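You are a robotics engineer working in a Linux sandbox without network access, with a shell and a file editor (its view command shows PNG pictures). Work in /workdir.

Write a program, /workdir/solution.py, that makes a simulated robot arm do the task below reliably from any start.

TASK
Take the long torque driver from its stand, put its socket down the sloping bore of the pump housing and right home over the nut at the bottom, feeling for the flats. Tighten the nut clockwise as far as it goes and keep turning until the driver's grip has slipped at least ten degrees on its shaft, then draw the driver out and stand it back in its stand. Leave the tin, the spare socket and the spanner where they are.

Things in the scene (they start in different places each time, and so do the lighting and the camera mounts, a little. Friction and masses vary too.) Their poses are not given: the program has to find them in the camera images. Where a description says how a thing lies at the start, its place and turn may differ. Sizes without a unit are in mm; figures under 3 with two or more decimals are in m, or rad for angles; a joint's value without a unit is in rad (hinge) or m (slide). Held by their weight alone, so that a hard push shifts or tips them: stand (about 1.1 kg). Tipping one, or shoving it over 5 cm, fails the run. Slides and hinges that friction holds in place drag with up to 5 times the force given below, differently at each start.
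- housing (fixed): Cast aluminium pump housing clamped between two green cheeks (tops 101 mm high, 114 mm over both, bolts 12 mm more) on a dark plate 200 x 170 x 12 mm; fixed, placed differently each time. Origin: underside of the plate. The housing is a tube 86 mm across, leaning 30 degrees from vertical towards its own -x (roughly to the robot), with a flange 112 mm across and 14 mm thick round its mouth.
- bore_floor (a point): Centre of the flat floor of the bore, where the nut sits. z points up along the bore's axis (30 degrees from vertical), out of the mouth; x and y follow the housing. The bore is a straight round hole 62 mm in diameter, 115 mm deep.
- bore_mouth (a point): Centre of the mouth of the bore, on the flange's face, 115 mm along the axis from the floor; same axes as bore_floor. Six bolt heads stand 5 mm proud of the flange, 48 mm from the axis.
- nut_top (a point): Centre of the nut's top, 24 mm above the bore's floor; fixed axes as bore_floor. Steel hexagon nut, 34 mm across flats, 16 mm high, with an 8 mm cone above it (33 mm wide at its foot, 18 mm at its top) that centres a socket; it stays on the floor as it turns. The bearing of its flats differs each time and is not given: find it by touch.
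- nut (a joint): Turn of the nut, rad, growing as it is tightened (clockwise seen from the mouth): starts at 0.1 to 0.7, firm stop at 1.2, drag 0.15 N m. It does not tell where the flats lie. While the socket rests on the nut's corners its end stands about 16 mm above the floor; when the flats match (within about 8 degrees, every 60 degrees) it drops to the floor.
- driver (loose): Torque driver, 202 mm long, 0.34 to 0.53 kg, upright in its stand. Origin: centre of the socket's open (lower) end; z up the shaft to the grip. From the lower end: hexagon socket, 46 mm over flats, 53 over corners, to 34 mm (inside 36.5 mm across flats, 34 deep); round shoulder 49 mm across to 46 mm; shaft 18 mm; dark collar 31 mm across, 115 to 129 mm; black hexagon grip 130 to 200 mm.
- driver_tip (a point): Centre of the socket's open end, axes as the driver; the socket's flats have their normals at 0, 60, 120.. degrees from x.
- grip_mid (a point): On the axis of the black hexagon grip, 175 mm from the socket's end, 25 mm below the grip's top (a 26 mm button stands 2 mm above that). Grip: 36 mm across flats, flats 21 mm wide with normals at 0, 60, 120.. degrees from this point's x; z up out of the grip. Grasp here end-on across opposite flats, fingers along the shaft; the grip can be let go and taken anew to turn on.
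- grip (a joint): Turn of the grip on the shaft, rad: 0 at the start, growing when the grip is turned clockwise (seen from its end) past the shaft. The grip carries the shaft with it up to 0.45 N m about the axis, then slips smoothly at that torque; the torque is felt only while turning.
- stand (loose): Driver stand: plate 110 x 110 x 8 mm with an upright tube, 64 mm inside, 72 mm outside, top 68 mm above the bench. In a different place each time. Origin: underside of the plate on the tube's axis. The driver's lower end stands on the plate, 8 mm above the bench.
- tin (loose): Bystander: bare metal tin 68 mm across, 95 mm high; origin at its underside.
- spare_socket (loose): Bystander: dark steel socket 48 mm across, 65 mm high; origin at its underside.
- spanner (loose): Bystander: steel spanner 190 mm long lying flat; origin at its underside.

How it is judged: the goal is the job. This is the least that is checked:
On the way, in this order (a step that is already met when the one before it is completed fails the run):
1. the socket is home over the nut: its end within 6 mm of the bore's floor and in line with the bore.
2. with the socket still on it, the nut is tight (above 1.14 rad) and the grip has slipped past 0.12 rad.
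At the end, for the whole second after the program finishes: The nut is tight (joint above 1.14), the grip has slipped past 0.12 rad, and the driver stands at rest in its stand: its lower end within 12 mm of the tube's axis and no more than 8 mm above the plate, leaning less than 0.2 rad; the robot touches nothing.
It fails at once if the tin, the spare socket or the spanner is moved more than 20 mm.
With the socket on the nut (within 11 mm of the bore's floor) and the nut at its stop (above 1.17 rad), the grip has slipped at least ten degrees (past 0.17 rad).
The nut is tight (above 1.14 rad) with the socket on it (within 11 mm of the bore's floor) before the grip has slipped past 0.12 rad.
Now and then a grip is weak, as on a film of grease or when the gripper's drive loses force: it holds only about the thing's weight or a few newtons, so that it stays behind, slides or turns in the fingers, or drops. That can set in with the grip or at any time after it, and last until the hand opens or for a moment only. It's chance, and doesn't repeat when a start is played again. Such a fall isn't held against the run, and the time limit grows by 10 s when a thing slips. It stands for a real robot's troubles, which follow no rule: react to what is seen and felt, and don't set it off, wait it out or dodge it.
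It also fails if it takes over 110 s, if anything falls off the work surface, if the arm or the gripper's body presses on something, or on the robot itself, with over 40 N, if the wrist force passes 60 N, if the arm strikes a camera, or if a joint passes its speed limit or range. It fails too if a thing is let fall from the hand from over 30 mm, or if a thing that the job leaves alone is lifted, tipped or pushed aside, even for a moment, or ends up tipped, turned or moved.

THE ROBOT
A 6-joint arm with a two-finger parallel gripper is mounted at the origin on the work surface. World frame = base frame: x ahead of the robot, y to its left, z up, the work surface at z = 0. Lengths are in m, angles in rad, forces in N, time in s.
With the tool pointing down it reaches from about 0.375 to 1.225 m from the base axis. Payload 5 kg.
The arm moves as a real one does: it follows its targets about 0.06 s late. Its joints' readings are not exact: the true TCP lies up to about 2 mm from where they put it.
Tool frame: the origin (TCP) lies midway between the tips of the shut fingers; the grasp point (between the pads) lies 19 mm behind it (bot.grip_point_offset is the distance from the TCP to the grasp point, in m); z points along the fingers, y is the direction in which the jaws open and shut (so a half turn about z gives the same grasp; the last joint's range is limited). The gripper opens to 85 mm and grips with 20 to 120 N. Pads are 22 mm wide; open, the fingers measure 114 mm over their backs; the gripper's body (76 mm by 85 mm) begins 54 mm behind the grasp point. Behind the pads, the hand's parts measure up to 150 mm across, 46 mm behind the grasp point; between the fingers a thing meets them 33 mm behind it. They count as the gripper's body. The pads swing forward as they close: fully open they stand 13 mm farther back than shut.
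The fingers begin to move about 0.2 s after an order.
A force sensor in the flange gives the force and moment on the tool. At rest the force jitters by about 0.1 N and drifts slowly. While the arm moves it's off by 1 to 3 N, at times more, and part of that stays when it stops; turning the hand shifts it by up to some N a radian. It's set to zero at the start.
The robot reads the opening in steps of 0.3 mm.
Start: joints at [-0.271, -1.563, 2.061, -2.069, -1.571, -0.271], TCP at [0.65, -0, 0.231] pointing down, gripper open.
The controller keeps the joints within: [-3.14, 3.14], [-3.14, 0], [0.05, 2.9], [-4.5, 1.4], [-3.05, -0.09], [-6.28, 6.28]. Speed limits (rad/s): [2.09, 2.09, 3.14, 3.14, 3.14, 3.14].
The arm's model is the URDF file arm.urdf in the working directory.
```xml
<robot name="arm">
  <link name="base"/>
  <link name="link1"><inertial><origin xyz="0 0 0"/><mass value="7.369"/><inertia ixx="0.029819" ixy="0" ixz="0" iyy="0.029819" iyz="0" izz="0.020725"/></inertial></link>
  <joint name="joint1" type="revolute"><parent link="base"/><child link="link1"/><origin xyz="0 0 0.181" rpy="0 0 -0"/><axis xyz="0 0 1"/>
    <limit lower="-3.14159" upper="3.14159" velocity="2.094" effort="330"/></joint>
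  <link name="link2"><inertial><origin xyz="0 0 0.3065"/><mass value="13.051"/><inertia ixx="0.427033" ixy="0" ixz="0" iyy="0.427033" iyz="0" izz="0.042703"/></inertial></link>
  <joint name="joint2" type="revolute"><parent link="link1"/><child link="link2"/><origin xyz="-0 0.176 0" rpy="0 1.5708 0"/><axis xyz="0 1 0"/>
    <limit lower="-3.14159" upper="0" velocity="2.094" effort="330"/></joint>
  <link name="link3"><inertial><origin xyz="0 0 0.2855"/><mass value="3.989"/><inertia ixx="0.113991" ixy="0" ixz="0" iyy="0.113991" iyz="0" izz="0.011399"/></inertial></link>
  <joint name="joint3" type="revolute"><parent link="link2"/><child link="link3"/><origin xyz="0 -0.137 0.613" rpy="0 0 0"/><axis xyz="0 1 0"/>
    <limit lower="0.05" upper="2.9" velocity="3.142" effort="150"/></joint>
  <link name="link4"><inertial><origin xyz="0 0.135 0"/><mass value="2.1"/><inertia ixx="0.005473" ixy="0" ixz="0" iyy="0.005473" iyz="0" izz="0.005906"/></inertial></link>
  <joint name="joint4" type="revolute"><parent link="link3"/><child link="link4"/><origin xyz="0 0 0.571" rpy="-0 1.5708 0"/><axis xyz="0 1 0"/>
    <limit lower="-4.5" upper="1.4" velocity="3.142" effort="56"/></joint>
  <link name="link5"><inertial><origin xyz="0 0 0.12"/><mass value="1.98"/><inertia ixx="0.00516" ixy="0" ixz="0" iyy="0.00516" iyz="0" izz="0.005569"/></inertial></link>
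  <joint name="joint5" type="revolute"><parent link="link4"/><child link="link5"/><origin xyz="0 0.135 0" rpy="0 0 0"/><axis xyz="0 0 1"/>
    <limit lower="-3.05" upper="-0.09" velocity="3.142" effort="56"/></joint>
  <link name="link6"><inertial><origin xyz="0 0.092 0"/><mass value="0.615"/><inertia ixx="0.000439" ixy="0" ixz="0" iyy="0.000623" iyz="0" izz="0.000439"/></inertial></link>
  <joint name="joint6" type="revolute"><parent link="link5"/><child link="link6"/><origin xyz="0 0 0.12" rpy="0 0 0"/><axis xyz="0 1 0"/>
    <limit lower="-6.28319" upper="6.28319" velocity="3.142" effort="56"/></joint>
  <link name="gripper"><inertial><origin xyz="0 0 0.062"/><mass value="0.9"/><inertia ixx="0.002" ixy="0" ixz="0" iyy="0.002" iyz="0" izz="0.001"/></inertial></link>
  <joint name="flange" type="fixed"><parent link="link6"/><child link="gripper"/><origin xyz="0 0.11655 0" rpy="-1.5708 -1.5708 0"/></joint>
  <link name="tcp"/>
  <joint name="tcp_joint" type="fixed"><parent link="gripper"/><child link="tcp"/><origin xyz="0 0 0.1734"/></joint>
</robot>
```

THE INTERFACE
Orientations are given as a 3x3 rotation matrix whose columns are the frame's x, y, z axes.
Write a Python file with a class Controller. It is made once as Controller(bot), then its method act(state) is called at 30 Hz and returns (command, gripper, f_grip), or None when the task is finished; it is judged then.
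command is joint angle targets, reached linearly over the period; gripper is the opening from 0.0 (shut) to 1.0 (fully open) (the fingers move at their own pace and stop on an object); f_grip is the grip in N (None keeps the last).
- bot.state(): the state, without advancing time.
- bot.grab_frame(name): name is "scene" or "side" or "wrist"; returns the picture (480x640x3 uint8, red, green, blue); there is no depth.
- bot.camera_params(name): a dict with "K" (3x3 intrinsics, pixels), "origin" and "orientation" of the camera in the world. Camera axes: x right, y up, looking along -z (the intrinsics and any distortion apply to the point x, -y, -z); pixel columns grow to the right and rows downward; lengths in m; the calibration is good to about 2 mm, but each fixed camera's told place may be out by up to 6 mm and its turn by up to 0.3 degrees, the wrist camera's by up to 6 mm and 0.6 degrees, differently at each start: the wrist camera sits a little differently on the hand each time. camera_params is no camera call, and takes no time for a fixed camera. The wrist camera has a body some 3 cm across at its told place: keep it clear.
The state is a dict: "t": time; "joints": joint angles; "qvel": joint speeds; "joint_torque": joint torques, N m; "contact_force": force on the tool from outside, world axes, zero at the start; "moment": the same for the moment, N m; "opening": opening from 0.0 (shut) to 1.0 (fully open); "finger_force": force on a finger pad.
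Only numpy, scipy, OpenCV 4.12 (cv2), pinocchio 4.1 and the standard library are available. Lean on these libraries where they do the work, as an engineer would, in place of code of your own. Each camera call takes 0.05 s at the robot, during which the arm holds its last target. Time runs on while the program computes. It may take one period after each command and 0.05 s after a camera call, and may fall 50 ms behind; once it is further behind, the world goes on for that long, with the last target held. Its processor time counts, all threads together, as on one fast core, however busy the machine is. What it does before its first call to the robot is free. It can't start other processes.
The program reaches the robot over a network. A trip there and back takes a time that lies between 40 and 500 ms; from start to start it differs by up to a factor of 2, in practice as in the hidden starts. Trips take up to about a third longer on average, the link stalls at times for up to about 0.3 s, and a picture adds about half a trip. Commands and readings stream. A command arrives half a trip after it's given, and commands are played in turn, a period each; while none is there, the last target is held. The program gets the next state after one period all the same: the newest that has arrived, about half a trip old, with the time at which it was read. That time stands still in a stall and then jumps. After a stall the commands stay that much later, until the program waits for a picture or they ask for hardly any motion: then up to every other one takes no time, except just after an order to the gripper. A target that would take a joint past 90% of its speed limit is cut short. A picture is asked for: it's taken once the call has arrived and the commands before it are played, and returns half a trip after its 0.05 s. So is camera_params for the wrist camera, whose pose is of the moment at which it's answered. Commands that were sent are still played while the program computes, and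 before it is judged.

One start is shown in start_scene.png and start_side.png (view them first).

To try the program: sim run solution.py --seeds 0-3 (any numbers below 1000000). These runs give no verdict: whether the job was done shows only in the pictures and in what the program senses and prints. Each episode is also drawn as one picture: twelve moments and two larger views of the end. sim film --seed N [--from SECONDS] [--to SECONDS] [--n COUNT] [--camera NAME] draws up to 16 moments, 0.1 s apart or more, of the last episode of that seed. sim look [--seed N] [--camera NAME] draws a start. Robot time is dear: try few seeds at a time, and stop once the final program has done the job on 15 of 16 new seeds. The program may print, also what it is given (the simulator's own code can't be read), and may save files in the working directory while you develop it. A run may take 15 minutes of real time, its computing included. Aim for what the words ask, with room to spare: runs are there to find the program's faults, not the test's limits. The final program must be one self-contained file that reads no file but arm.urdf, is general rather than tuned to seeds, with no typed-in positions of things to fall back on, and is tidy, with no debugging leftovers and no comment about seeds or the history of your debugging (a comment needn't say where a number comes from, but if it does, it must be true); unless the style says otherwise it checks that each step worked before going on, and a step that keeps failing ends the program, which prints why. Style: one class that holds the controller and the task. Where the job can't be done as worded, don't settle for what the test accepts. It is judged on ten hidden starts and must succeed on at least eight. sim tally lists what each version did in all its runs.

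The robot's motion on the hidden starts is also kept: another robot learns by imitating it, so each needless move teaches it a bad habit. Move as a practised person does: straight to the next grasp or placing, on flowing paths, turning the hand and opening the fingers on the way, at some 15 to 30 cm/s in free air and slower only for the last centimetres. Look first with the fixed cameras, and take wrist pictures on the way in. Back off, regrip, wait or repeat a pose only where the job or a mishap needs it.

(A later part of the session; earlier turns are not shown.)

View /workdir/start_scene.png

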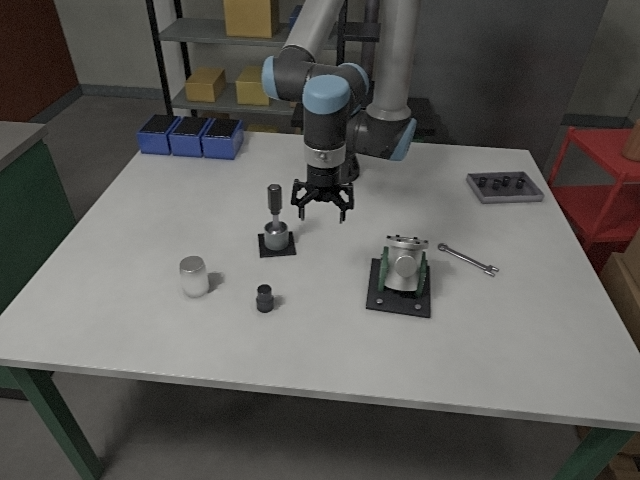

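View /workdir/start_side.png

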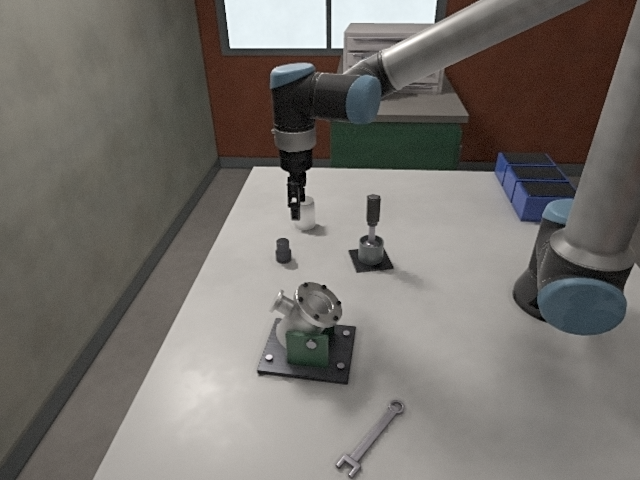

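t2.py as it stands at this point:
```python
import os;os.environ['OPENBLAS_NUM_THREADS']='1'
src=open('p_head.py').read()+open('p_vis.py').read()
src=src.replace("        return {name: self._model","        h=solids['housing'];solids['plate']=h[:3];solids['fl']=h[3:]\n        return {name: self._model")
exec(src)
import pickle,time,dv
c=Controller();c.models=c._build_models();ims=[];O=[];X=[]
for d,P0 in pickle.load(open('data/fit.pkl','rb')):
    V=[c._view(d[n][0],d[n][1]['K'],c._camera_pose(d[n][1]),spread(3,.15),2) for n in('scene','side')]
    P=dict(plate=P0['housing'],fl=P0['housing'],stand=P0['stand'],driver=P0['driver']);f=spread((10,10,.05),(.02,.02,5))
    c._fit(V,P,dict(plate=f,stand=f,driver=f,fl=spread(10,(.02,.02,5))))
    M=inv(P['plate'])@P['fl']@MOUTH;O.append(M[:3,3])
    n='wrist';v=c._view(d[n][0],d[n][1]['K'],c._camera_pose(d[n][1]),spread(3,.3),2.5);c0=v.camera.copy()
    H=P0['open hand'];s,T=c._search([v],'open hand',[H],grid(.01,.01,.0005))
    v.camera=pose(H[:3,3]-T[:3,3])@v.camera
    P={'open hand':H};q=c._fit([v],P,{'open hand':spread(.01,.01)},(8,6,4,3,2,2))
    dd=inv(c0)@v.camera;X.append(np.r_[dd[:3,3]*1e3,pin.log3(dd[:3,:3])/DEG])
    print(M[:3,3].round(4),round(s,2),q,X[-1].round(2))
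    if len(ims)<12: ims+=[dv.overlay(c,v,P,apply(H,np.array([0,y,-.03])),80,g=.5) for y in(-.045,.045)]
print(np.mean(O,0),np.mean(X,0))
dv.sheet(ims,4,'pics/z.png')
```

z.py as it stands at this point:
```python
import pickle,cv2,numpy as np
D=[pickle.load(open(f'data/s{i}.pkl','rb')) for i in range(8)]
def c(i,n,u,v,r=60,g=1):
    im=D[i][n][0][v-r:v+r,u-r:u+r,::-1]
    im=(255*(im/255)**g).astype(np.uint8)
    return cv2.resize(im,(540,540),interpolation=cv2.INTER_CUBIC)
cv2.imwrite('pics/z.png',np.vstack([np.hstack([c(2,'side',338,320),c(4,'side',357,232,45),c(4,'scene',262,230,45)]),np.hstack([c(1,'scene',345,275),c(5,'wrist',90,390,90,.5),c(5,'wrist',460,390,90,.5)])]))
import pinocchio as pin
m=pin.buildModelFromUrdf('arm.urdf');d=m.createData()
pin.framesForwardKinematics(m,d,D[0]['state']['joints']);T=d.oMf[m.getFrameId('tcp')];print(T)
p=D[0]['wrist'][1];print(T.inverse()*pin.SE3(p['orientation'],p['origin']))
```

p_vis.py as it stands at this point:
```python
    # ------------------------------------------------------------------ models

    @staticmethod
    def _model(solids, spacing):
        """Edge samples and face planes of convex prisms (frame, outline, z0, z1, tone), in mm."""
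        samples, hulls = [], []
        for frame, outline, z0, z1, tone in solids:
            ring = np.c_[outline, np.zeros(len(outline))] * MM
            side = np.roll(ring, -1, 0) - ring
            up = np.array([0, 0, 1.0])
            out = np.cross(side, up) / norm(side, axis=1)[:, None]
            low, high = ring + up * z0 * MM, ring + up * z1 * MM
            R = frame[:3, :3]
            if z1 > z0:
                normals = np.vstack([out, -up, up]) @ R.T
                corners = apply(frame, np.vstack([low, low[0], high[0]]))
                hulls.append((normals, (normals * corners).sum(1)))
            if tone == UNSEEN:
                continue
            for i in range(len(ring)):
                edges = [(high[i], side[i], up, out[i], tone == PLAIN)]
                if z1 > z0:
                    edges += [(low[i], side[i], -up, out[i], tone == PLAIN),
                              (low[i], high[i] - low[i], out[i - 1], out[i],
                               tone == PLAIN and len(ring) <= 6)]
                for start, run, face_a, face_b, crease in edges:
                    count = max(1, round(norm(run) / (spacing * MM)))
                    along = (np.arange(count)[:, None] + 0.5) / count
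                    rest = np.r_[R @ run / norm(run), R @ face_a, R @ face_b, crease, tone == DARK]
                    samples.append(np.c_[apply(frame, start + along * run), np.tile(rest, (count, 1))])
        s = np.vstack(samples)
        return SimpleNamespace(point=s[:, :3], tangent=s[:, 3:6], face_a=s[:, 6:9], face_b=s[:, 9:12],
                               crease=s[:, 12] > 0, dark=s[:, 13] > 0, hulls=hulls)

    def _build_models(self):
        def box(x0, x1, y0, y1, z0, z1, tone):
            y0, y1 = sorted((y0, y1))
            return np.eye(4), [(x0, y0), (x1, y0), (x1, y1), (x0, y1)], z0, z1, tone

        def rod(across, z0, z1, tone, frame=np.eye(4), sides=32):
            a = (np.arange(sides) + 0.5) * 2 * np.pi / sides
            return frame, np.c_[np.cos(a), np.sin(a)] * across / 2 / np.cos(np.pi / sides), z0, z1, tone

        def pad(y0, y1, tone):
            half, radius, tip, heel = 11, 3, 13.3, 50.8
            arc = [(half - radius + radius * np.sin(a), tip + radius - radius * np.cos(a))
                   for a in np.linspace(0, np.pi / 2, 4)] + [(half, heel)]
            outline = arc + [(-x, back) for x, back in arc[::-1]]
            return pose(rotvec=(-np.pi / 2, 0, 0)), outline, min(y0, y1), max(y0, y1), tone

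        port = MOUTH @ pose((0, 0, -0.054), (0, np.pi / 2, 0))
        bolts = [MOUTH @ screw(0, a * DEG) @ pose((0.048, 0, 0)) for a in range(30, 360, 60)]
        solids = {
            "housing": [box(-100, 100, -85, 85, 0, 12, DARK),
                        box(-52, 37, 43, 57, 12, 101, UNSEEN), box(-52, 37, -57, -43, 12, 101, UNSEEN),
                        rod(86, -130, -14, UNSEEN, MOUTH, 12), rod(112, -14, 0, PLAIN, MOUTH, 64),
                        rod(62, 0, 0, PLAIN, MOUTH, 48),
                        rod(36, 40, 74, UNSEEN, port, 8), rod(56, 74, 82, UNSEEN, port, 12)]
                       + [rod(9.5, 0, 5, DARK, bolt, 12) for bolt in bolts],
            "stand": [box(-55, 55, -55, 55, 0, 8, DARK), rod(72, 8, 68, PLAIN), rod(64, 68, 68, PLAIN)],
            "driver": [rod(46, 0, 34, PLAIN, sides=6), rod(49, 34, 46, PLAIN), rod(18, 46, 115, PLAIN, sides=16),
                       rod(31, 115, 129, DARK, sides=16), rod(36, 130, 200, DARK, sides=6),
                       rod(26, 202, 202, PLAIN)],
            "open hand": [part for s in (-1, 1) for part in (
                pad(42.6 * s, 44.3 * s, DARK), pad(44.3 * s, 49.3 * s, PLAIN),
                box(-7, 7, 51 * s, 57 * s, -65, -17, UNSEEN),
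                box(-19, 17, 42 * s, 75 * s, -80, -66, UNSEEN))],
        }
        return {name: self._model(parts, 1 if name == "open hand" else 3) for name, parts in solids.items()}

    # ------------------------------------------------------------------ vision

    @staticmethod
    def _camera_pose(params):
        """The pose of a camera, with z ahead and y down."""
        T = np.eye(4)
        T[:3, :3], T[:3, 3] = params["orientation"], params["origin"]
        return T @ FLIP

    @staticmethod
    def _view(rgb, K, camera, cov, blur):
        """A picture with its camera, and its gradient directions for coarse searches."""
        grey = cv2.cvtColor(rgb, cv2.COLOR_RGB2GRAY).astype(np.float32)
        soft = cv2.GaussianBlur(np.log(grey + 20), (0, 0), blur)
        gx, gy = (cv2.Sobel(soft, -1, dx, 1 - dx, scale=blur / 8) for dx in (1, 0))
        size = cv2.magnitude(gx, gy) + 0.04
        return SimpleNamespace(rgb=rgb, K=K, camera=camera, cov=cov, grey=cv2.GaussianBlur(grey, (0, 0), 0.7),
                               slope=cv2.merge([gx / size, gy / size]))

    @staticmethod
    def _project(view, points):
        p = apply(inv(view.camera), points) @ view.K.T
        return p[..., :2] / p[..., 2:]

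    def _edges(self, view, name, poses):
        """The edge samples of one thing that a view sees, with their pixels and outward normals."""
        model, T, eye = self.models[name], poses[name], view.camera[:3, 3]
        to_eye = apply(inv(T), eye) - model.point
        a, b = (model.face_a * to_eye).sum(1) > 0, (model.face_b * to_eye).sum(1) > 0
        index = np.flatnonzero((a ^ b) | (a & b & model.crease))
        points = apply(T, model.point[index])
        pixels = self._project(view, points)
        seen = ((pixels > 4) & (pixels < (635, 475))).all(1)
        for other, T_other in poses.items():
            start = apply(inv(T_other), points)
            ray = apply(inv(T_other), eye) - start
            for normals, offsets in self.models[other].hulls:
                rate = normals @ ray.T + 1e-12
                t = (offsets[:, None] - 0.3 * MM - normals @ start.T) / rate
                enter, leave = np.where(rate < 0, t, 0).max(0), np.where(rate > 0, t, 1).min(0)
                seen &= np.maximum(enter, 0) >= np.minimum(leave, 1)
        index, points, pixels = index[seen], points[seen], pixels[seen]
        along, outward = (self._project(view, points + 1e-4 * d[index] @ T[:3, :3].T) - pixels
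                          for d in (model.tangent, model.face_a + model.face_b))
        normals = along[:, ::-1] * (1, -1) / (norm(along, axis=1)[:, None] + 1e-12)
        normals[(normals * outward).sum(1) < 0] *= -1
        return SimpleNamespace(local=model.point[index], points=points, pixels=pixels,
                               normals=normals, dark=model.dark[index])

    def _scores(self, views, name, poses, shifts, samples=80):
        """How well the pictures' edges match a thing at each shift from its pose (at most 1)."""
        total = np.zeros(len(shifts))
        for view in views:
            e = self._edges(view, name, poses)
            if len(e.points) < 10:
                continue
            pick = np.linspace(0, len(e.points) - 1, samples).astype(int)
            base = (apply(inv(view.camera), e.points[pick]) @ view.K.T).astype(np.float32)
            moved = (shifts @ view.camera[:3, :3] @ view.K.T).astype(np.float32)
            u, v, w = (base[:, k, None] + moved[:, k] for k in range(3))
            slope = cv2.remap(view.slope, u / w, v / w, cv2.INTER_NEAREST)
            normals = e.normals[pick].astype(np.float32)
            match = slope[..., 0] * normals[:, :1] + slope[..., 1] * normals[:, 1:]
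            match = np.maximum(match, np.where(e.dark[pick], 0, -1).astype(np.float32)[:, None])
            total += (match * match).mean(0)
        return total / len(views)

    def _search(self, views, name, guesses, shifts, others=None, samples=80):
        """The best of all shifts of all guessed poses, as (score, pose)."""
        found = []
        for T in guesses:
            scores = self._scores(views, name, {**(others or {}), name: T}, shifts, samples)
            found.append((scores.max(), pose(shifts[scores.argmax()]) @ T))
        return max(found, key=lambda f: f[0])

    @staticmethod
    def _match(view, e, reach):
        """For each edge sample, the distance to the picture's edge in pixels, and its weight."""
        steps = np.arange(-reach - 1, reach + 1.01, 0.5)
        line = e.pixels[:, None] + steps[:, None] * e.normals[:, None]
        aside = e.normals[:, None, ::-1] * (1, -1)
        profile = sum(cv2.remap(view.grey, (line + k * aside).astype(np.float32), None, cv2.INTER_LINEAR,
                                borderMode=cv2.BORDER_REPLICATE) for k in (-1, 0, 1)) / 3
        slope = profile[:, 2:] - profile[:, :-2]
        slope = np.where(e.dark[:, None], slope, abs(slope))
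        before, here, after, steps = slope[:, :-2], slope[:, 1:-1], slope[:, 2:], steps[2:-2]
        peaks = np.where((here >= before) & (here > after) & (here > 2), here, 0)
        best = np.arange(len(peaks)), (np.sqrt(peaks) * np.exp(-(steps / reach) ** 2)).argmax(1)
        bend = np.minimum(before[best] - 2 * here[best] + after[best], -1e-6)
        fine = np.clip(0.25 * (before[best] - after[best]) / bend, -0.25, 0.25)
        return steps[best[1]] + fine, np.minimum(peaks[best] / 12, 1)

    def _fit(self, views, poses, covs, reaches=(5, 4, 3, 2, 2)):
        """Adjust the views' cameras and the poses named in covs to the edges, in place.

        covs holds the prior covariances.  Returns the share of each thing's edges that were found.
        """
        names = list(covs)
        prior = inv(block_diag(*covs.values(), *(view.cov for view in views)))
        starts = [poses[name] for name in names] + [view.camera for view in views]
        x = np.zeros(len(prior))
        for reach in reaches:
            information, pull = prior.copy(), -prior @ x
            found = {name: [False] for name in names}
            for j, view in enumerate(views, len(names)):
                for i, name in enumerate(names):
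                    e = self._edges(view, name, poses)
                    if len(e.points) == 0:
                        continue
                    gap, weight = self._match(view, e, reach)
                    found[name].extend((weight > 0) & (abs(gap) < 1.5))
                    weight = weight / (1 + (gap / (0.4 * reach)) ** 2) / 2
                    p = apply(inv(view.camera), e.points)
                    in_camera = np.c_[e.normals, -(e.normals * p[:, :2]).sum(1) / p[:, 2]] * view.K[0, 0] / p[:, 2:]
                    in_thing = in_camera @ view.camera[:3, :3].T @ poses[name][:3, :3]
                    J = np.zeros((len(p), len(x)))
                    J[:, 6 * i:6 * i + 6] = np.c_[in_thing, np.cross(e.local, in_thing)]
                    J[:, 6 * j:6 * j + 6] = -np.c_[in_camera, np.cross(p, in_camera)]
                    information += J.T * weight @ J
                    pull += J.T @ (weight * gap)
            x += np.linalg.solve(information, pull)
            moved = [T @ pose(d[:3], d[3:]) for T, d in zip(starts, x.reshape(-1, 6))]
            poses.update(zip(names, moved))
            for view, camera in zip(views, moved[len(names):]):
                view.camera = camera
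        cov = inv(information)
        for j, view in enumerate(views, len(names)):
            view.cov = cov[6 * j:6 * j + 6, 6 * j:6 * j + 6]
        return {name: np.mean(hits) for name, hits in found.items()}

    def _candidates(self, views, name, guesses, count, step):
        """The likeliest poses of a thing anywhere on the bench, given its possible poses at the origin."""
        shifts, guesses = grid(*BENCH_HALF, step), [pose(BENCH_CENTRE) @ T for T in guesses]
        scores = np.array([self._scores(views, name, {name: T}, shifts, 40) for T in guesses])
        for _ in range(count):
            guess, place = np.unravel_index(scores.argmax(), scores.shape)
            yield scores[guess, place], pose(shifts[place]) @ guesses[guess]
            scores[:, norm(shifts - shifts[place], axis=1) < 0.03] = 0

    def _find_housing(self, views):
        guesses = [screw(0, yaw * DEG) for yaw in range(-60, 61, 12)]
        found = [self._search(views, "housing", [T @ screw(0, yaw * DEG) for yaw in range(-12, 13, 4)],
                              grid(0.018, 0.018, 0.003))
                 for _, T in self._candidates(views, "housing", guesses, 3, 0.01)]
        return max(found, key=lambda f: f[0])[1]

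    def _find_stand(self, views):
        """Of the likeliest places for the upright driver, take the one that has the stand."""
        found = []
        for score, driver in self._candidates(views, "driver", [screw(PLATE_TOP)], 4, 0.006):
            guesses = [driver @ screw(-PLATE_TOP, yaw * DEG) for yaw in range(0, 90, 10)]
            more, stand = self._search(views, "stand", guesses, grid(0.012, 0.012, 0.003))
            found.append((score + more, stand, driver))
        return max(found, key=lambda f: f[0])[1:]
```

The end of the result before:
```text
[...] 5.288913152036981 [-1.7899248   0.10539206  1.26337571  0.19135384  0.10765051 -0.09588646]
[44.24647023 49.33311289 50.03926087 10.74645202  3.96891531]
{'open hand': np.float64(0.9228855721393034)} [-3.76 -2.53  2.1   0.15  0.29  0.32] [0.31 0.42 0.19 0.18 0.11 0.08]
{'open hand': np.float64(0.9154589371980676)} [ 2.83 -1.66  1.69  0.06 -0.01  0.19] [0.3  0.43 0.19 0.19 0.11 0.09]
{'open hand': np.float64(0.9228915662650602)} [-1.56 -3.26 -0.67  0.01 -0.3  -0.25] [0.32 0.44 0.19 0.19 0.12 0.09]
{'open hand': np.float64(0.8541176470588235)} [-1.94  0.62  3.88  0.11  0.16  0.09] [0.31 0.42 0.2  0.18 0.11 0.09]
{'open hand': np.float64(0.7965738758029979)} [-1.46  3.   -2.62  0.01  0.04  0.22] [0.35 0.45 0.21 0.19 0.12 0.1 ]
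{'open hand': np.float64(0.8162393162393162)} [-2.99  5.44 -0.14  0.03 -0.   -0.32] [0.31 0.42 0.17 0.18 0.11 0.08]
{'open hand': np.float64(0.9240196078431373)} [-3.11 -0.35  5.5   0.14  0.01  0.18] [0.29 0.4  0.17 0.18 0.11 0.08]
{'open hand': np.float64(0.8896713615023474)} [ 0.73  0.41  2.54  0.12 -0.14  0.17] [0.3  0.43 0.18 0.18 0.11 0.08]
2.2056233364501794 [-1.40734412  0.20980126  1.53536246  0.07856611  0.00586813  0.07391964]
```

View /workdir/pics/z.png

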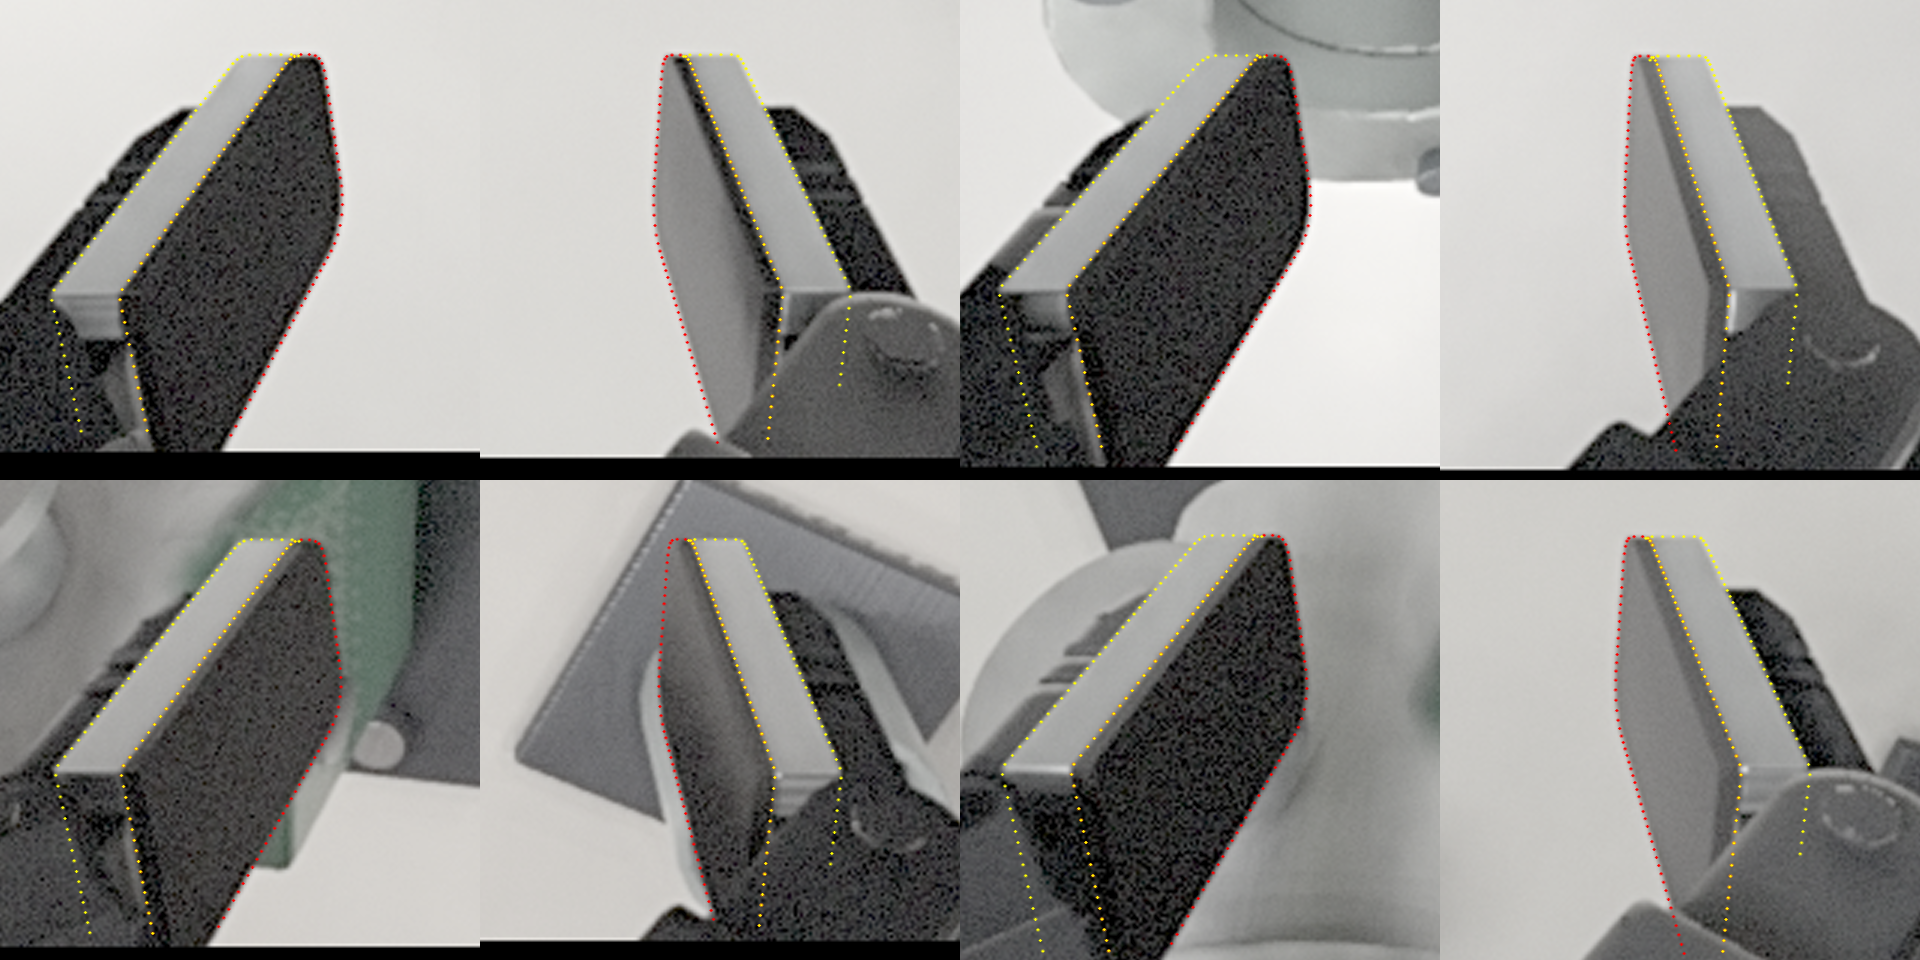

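```bash
cd /workdir; sed -i 's/11, 3, 13.3, 50.8/10.75, 4, 13.3, 50.0/; s/box(-19, 17, 42 \* s, 75 \* s, -80, -66, UNSEEN)/box(-19, 9, 43 * s, 75 * s, -80, -52, UNSEEN)/' p_vis.py
cat > p_mot.py <<'E'

    # ------------------------------------------------------------------ motion

    def _fk(self, q):
        pin.framesForwardKinematics(self.arm, self.arm_data, q)
        return self.arm_data.oMf[self.tcp].homogeneous

    def _ik(self, T, q):
        """Joint angles near q for a pose of the hand, or None."""
        for _ in range(20):
            miss = inv(self._fk(q)) @ T
            error = np.r_[miss[:3, 3], pin.log3(miss[:3, :3])]
            if norm(error) < 1e-6:
                inside = (q > self.arm.lowerPositionLimit + 0.03) & (q < self.arm.upperPositionLimit - 0.03)
                return q if inside.all() else None
            J = pin.computeFrameJacobian(self.arm, self.arm_data, q, self.tcp)
            q = q + np.linalg.solve(J.T @ J + 1e-6 * np.eye(6), J.T @ error) * min(1, 0.3 / norm(error))
        return None

    def _aim(self, T):
        q = self._ik(T, self.q)
        if q is None:
            raise RuntimeError("a pose is out of the arm's reach")
        self.q, self.target = q, T

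    def _path(self, waypoints, end_speed=0.0):
        """Hand poses, one a period, along waypoints (pose, speed, radius of the rounded corner)."""
        lever, step, acceleration = 0.2, 0.5 * MM, 0.8
        middle = waypoints[(len(waypoints) - 1) // 2][0][:3, :3]
        knots = np.array([np.r_[T[:3, 3], lever * pin.log3(middle.T @ T[:3, :3])]
                          for T in [self.target] + [w[0] for w in waypoints]])
        legs = np.diff(knots, axis=0)
        lengths = norm(legs, axis=1) + 1e-9
        ends = np.cumsum(lengths)
        s = np.linspace(0, ends[-1], int(ends[-1] / step) + 5)
        points = np.array([np.interp(s, np.r_[0, ends], k) for k in knots.T]).T
        for i, bend in enumerate(np.diff(legs / lengths[:, None], axis=0)):
            radius = min(waypoints[i][2], ends[i], ends[-1] - ends[i]) + 1e-9
            points += np.outer(np.maximum(radius - abs(s - ends[i]), 0) ** 2 / (4 * radius), bend)
        gaps = norm(np.diff(points, axis=0), axis=1) + 1e-12
        curvature = np.pad(norm(np.diff(np.diff(points, axis=0) / gaps[:, None], axis=0), axis=1) / gaps[1:], 1)
        speed = np.array([w[1] for w in waypoints])[np.searchsorted(ends[:-1], s)]
        speed = np.minimum(speed, np.sqrt(acceleration / (curvature + 1e-9)))
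        speed[0], speed[-1] = 0, end_speed
        for i in range(1, len(s)):
            speed[i] = min(speed[i], (speed[i - 1] ** 2 + 2 * acceleration * gaps[i - 1]) ** 0.5)
        for i in reversed(range(len(s) - 1)):
            speed[i] = min(speed[i], (speed[i + 1] ** 2 + 2 * acceleration * gaps[i]) ** 0.5)
        times = np.r_[0, np.cumsum(2 * gaps / (speed[1:] + speed[:-1]))]
        ticks = np.linspace(0, times[-1], int(times[-1] / DT) + 2)[1:]
        rows = np.array([np.interp(ticks, times, p) for p in points.T]).T
        return [pose(r[:3]) @ block_diag(middle @ pin.exp3(r[3:] / lever), 1) for r in rows]

    def _move(self, *waypoints):
        for T in self._path(waypoints):
            self._aim(T)
            yield

    def _wait(self, seconds):
        for _ in range(round(seconds / DT)):
            yield
E
cat > p_exp.py <<'E'

    def __init__(self, bot):
        self.bot=bot
        self.arm=pin.buildModelFromUrdf("arm.urdf");self.arm_data=self.arm.createData();self.tcp=self.arm.getFrameId("tcp")
        self.models=self._build_models()
        self.state=bot.state();self.q=np.array(self.state["joints"]);self.target=self._fk(self.q)
        self.opening,self.squeeze=1.0,60
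        self.task=self._task()
    def act(self,state):
        self.state=state
        try: next(self.task)
        except StopIteration: return None
        return self.q,self.opening,self.squeeze
    def _wv(self):
        return self._view(self.bot.grab_frame("wrist"),self.K,self.target@self.mount,self.mcov,2)
    def _task(self):
        bot=self.bot
        V=[]
        for n in ("scene","side"):
            p=bot.camera_params(n);V.append(self._view(bot.grab_frame(n),p["K"],self._camera_pose(p),spread(3,.15),2))
        p=bot.camera_params("wrist");self.K=p["K"];self.mount=inv(self.target)@self._camera_pose(p);self.mcov=spread(3,.3)
        P={'housing':self._find_housing(V)};P['stand'],P['driver']=self._find_stand(V)
        f=spread((10,10,.05),(.02,.02,5));print(self._fit(V,P,dict(housing=f,stand=f,driver=f)))
        H=pose(P['driver'][:3,3]+[-.01,0,.245])@FLIP
        yield from self._move((pose((0,0,.025))@self.target,.25,.05),(H,.25,0))
        yield from self._wait(.15)
        v=self._wv()
        s,T=self._search([v],'open hand',[H@screw(z*MM) for z in range(-6,7,3)],grid(.01,.01,.0007))
        v.camera=pose(H[:3,3]-T[:3,3])@v.camera
        Q={'open hand':H}
        s,Q['driver']=self._search([v],'driver',[P['driver']@screw(0,a*DEG) for a in range(0,60,5)],grid(.014,.014,.001),Q,160)
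        s,Q['stand']=self._search([v],'stand',[P['stand']],grid(.014,.014,.001),Q,160)
        f=spread((5,5,1),(.15,.15,5))
        print(self._fit([v],Q,{'open hand':spread(.1,.05),'driver':f,'stand':f}))
        for n in('driver','stand'):print(n,(Q[n]-P[n])[:3,3]*1e3)
        self.mount=inv(H)@v.camera;self.mcov=v.cov
        G=max((Q['driver']@screw(.162,k*60*DEG+30*DEG)@FLIP for k in range(6)),key=lambda T:T[0,0])
        self.opening=.7
        yield from self._move((G@screw(-.045),.2,.02),(G,.12,0))
        self.opening=0;self.mark='close'
        yield from self._wait(1.2)
        hold=screw(.162)@FLIP;inhand=inv(G)@Q['driver']
        B=P['housing']@MOUTH
        self.mark='lift'
        yield from self._move((G@screw(-.18),.2,.09),(B@screw(.08)@hold,.28,.05),(B@screw(.03)@hold,.2,0))
        yield from self._wait(.15)
        v=self._wv();H=self.target
        R={'driver':H@inhand}
        s,R['housing']=self._search([v],'housing',[P['housing']],grid(.014,.014,.001),R,160)
        print(self._fit([v],R,{'housing':spread((4,4,1),(.1,.1,.4)),'driver':spread(1.5,.5)}))
        print('housing',(R['housing']-P['housing'])[:3,3]*1e3,pin.log3((inv(P['housing'])@R['housing'])[:3,:3])/DEG,'tip',(inv(H)@R['driver'])[:3,3]*1e3,(inv(H)@R['driver'])[:3,2])
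        B=R['housing']@MOUTH@screw(-BORE_DEPTH);self.frame=B;self.hold=hold;self.mark='in'
        yield from self._move((B@screw(.125)@hold,.1,.01),(B@screw(.026)@hold,.06,0))
        yield from self._wait(.8)
        F0=self.state['contact_force'];z=.026;a=0
        F=lambda:B[:3,:3].T@(self.state['contact_force']-F0)
        self.mark='touch'
        while F()[2]<3 and z>0.0:
            z-=.003*DT;self._aim(B@screw(z,a)@hold);yield
        yield from self._wait(1)
        self.mark='turn'
        while a>-2.8 and norm(F())<35:
            z+=np.clip((F()[2]-6)*.00006,-1,1)*DT if F()[2]>2 else -.003*DT
            a-=.25*DT;self._aim(B@screw(z,a)@hold);yield
        yield from self._wait(1)
        self.mark='out'
        yield from self._move((B@screw(.03,a)@hold,.03,.01),(B@screw(.16,a)@hold,.1,0))
        yield from self._wait(.8)
        self._wv()
E
cat > p_log.py <<'E'

import pickle as _pk, time as _tm, copy as _cp
_Base=Controller
class Controller(_Base):
    mark='start';frame=None;hold=None
    def __init__(s,bot):
        s.L=[];s.FITS=[];s.VIEWS=[];s.fn='data/run_%d.pkl'%_tm.time_ns();print('LOG',s.fn)
        np.set_printoptions(precision=3,suppress=True,legacy='1.25')
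        super().__init__(bot)
    def _view(s,*a,**k):
        v=_Base._view(*a,**k);s.VIEWS.append(dict(t=s.state['t'],rgb=v.rgb,K=v.K,camera=v.camera,cov=v.cov,hand=s.target));return v
    def _fit(s,views,poses,covs,*a,**k):
        b=dict(poses);cb=[(v.camera,v.cov) for v in views];r=super()._fit(views,poses,covs,*a,**k)
        s.FITS.append(dict(t=s.state['t'],views=[dict(rgb=v.rgb,K=v.K,camera=v.camera) for v in views],cb=cb,before=b,poses=dict(poses),covs=covs,r=r,hand=s.target));return r
    def _stack(s):
        g=s.task;n=[]
        while g is not None and hasattr(g,'gi_code'): n.append(g.gi_code.co_name.strip('_'));g=g.gi_yieldfrom
        return '/'.join(n[1:])
    def act(s,st):
        r=None
        try: r=super().act(st)
        finally:
            s.L.append(dict(st,target=s.target,hand=s._fk(st['joints']),mark=s.mark if s.mark!='start' else s._stack(),frame=s.frame,hold=s.hold,cmd_open=s.opening))
            if r is None or len(s.L)>=10:
                with open(s.fn,'ab') as f:_pk.dump((s.L,s.FITS,s.VIEWS),f)
                s.L=[];s.FITS=[];s.VIEWS=[]
        return r
E
cat > run.sh <<'E'
#!/bin/bash
sim run $1 --seeds $2 > last.log; cat last.log >> all.log
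awk '/^seed/{s=$2;sub(":","",s)} /LOG/{system("mv "$2" data/r"s".pkl")}' last.log; grep -v "LOG\|printed:" last.log | sed 's/(forces smoothed.*limit)//'
E
cat > an.py <<'E'
import os;os.environ['OPENBLAS_NUM_THREADS']='1'
exec(open('p_head.py').read()+open('p_vis.py').read())
import pickle,sys,dv
np.set_printoptions(precision=2,suppress=True,linewidth=200,legacy='1.25')
def load(s):
    L,F,V=[],[],[]
    with open(f'data/r{s}.pkl','rb') as f:
        while 1:
            try:a,b,c=pickle.load(f)
            except EOFError:break
            L+=a;F+=b;V+=c
    return L,F,V
c=Controller.__new__(Controller);c.models=c._build_models()
def plot(t,series,marks,W=1800,h=190):
    out=[];X=lambda x:(60+(x-t[0])/(t[-1]-t[0])*(W-70)).astype(int)
    for name,y in series:
        y=np.array(y).reshape(len(t),-1);im=np.full((h,W,3),255,np.uint8);lo,hi=y.min(),y.max()+1e-6
        Y=lambda v:(h-12-(v-lo)/(hi-lo)*(h-24)).astype(int)
        for v in np.linspace(lo,hi,5):cv2.line(im,(60,Y(v)),(W,Y(v)),(225,)*3);cv2.putText(im,'%.2f'%v,(0,Y(v)+4),0,.42,(0,0,0))
        if lo<0<hi:cv2.line(im,(60,Y(np.float64(0))),(W,Y(np.float64(0))),(150,)*3)
        for s in np.arange(np.ceil(t[0]),t[-1]):cv2.line(im,(X(s),0),(X(s),h),(235,)*3);cv2.putText(im,'%d'%s,(X(s),h-1),0,.4,(0,0,0))
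        for i,(s,m) in enumerate(marks):
            cv2.line(im,(X(s),0),(X(s),h),(200,150,200))
            if not out:cv2.putText(im,m[-22:],(X(s),28+14*(i%8)),0,.42,(120,0,120))
        for k in range(y.shape[1]):cv2.polylines(im,[np.c_[X(t),Y(y[:,k])].astype(np.int32)],0,[(0,0,220),(0,160,0),(220,0,0)][k],1,cv2.LINE_AA)
        cv2.putText(im,name,(70,12),0,.5,(0,0,0));out.append(im)
    return np.vstack(out)
def trace(s,t0=0,t1=999,W=1800):
    L,F,V=load(s);B=next((l['frame'] for l in L if l['frame'] is not None and l['t']>=t0),np.eye(4));hold=next((l['hold'] for l in L if l['hold'] is not None and l['frame'] is not None and l['t']>=t0),screw(.162)@FLIP)
    L=[l for l in L if t0<=l['t']<=t1];t=np.array([l['t'] for l in L])
    if t0==0:B=np.eye(4)
    D=np.array([inv(B)@l['hand']@inv(hold) for l in L]);C=np.array([inv(B)@l['target']@inv(hold) for l in L])
    f=np.array([l['contact_force'] for l in L])@B[:3,:3];m=np.array([l['moment'] for l in L])@B[:3,:3]
    f-=f[0];m-=m[0];ang=lambda D:np.unwrap(np.arctan2(D[:,1,0],D[:,0,0]))/DEG
    marks=[(t[i],L[i]['mark']) for i in range(len(L)) if i==0 or L[i]['mark']!=L[i-1]['mark']]
    z=np.c_[D[:,2,3],C[:,2,3]]*1e3
    return plot(t,[('z',z if t0==0 else np.minimum(z,35)),('xy',np.clip(D[:,:2,3]*1e3,*((-8,8) if t0 else(-1e4,1e4)))),('ang',np.c_[ang(D),ang(C)]),('F',f),('Mxy',m[:,:2]),('Mz',m[:,2]),('open',[min(l['opening']*85,45) for l in L]),('ff',[l['finger_force'] for l in L])],marks,W,170)
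if __name__=='__main__':
    if sys.argv[1]=='fits':
        ims=[]
        for s in sys.argv[2:]:
            for f in load(s)[1][1:]:
                for v in f['views']:
                    v=SimpleNamespace(**v);print(s,f['t'],f['r'])
                    ims.append(dv.overlay(c,v,f['poses'],out=640) if len(f['views'])==1 else dv.overlay(c,v,f['poses'],apply(f['poses']['driver'],np.array([0,0,.1])),100,640))
        dv.sheet(ims,3,'pics/z.png')
    else: cv2.imwrite('pics/p.png',trace(sys.argv[1],*map(float,sys.argv[2:])))
E
cat p_head.py p_vis.py p_mot.py p_exp.py p_log.py > dev.py; chmod +x run.sh; time ./run.sh dev.py 0-1; python3 an.py fits 0 1; python3 an.py 0
```

View /workdir/pics/z.png

View /workdir/pics/p.png

```text
seed 0: ran (34.53 s, 0.35 s of it while the program computed)
  peaks : {'wrist_N': 35.3, 'joint_speed': 0.28}
    {'housing': 0.9524697110904008, 'stand': 0.9158576051779935, 'driver': 0.9594202898550724}
    {'open hand': 0.9756756756756757, 'driver': 0.792, 'stand': 0.9605734767025089}
    driver [ 6.21   9.645 -0.933]
    stand [ 6.283  7.859 -1.106]
    {'housing': 0.8577878103837472, 'driver': 0.7960526315789473}
    housing [ 8.471  5.469 -1.855] [-0.02   0.002  0.021] tip [ -0.503   0.329 163.6  ] [-0.008 -0.003 -1.   ]
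seed 1: ran (35.19 s, 0.33 s of it while the program computed)
  peaks : {'wrist_N': 27.05, 'joint_speed': 0.26}
    {'housing': 0.9585296889726673, 'stand': 0.9603803486529319, 'driver': 0.9250720461095101}
    {'open hand': 0.9708994708994709, 'driver': 0.8333333333333334, 'stand': 0.9265734265734266}
    driver [ 5.342 10.691 -1.181]
    stand [ 5.453 10.078 -1.392]
    {'housing': 0.8906605922551253, 'driver': 0.724025974025974}
    housing [ 5.568  7.019 -2.629] [0.016 0.083 0.173] tip [ -0.323  -0.213 162.91 ] [-0.006  0.    -1.   ]
seed 0 drawn, picture: /workdir/pics/film_10_0.png
seed 1 drawn, picture: /workdir/pics/film_10_1.png
2 run
0 3.7083 {'open hand': 0.9756756756756757, 'driver': 0.792, 'stand': 0.9605734767025089}
0 9.1667 {'housing': 0.8577878103837472, 'driver': 0.7960526315789473}
1 4.3417 {'open hand': 0.9708994708994709, 'driver': 0.8333333333333334, 'stand': 0.9265734265734266}
1 9.975 {'housing': 0.8906605922551253, 'driver': 0.724025974025974}

real	0m41.351s
user	0m0.035s
sys	0m0.037s
```

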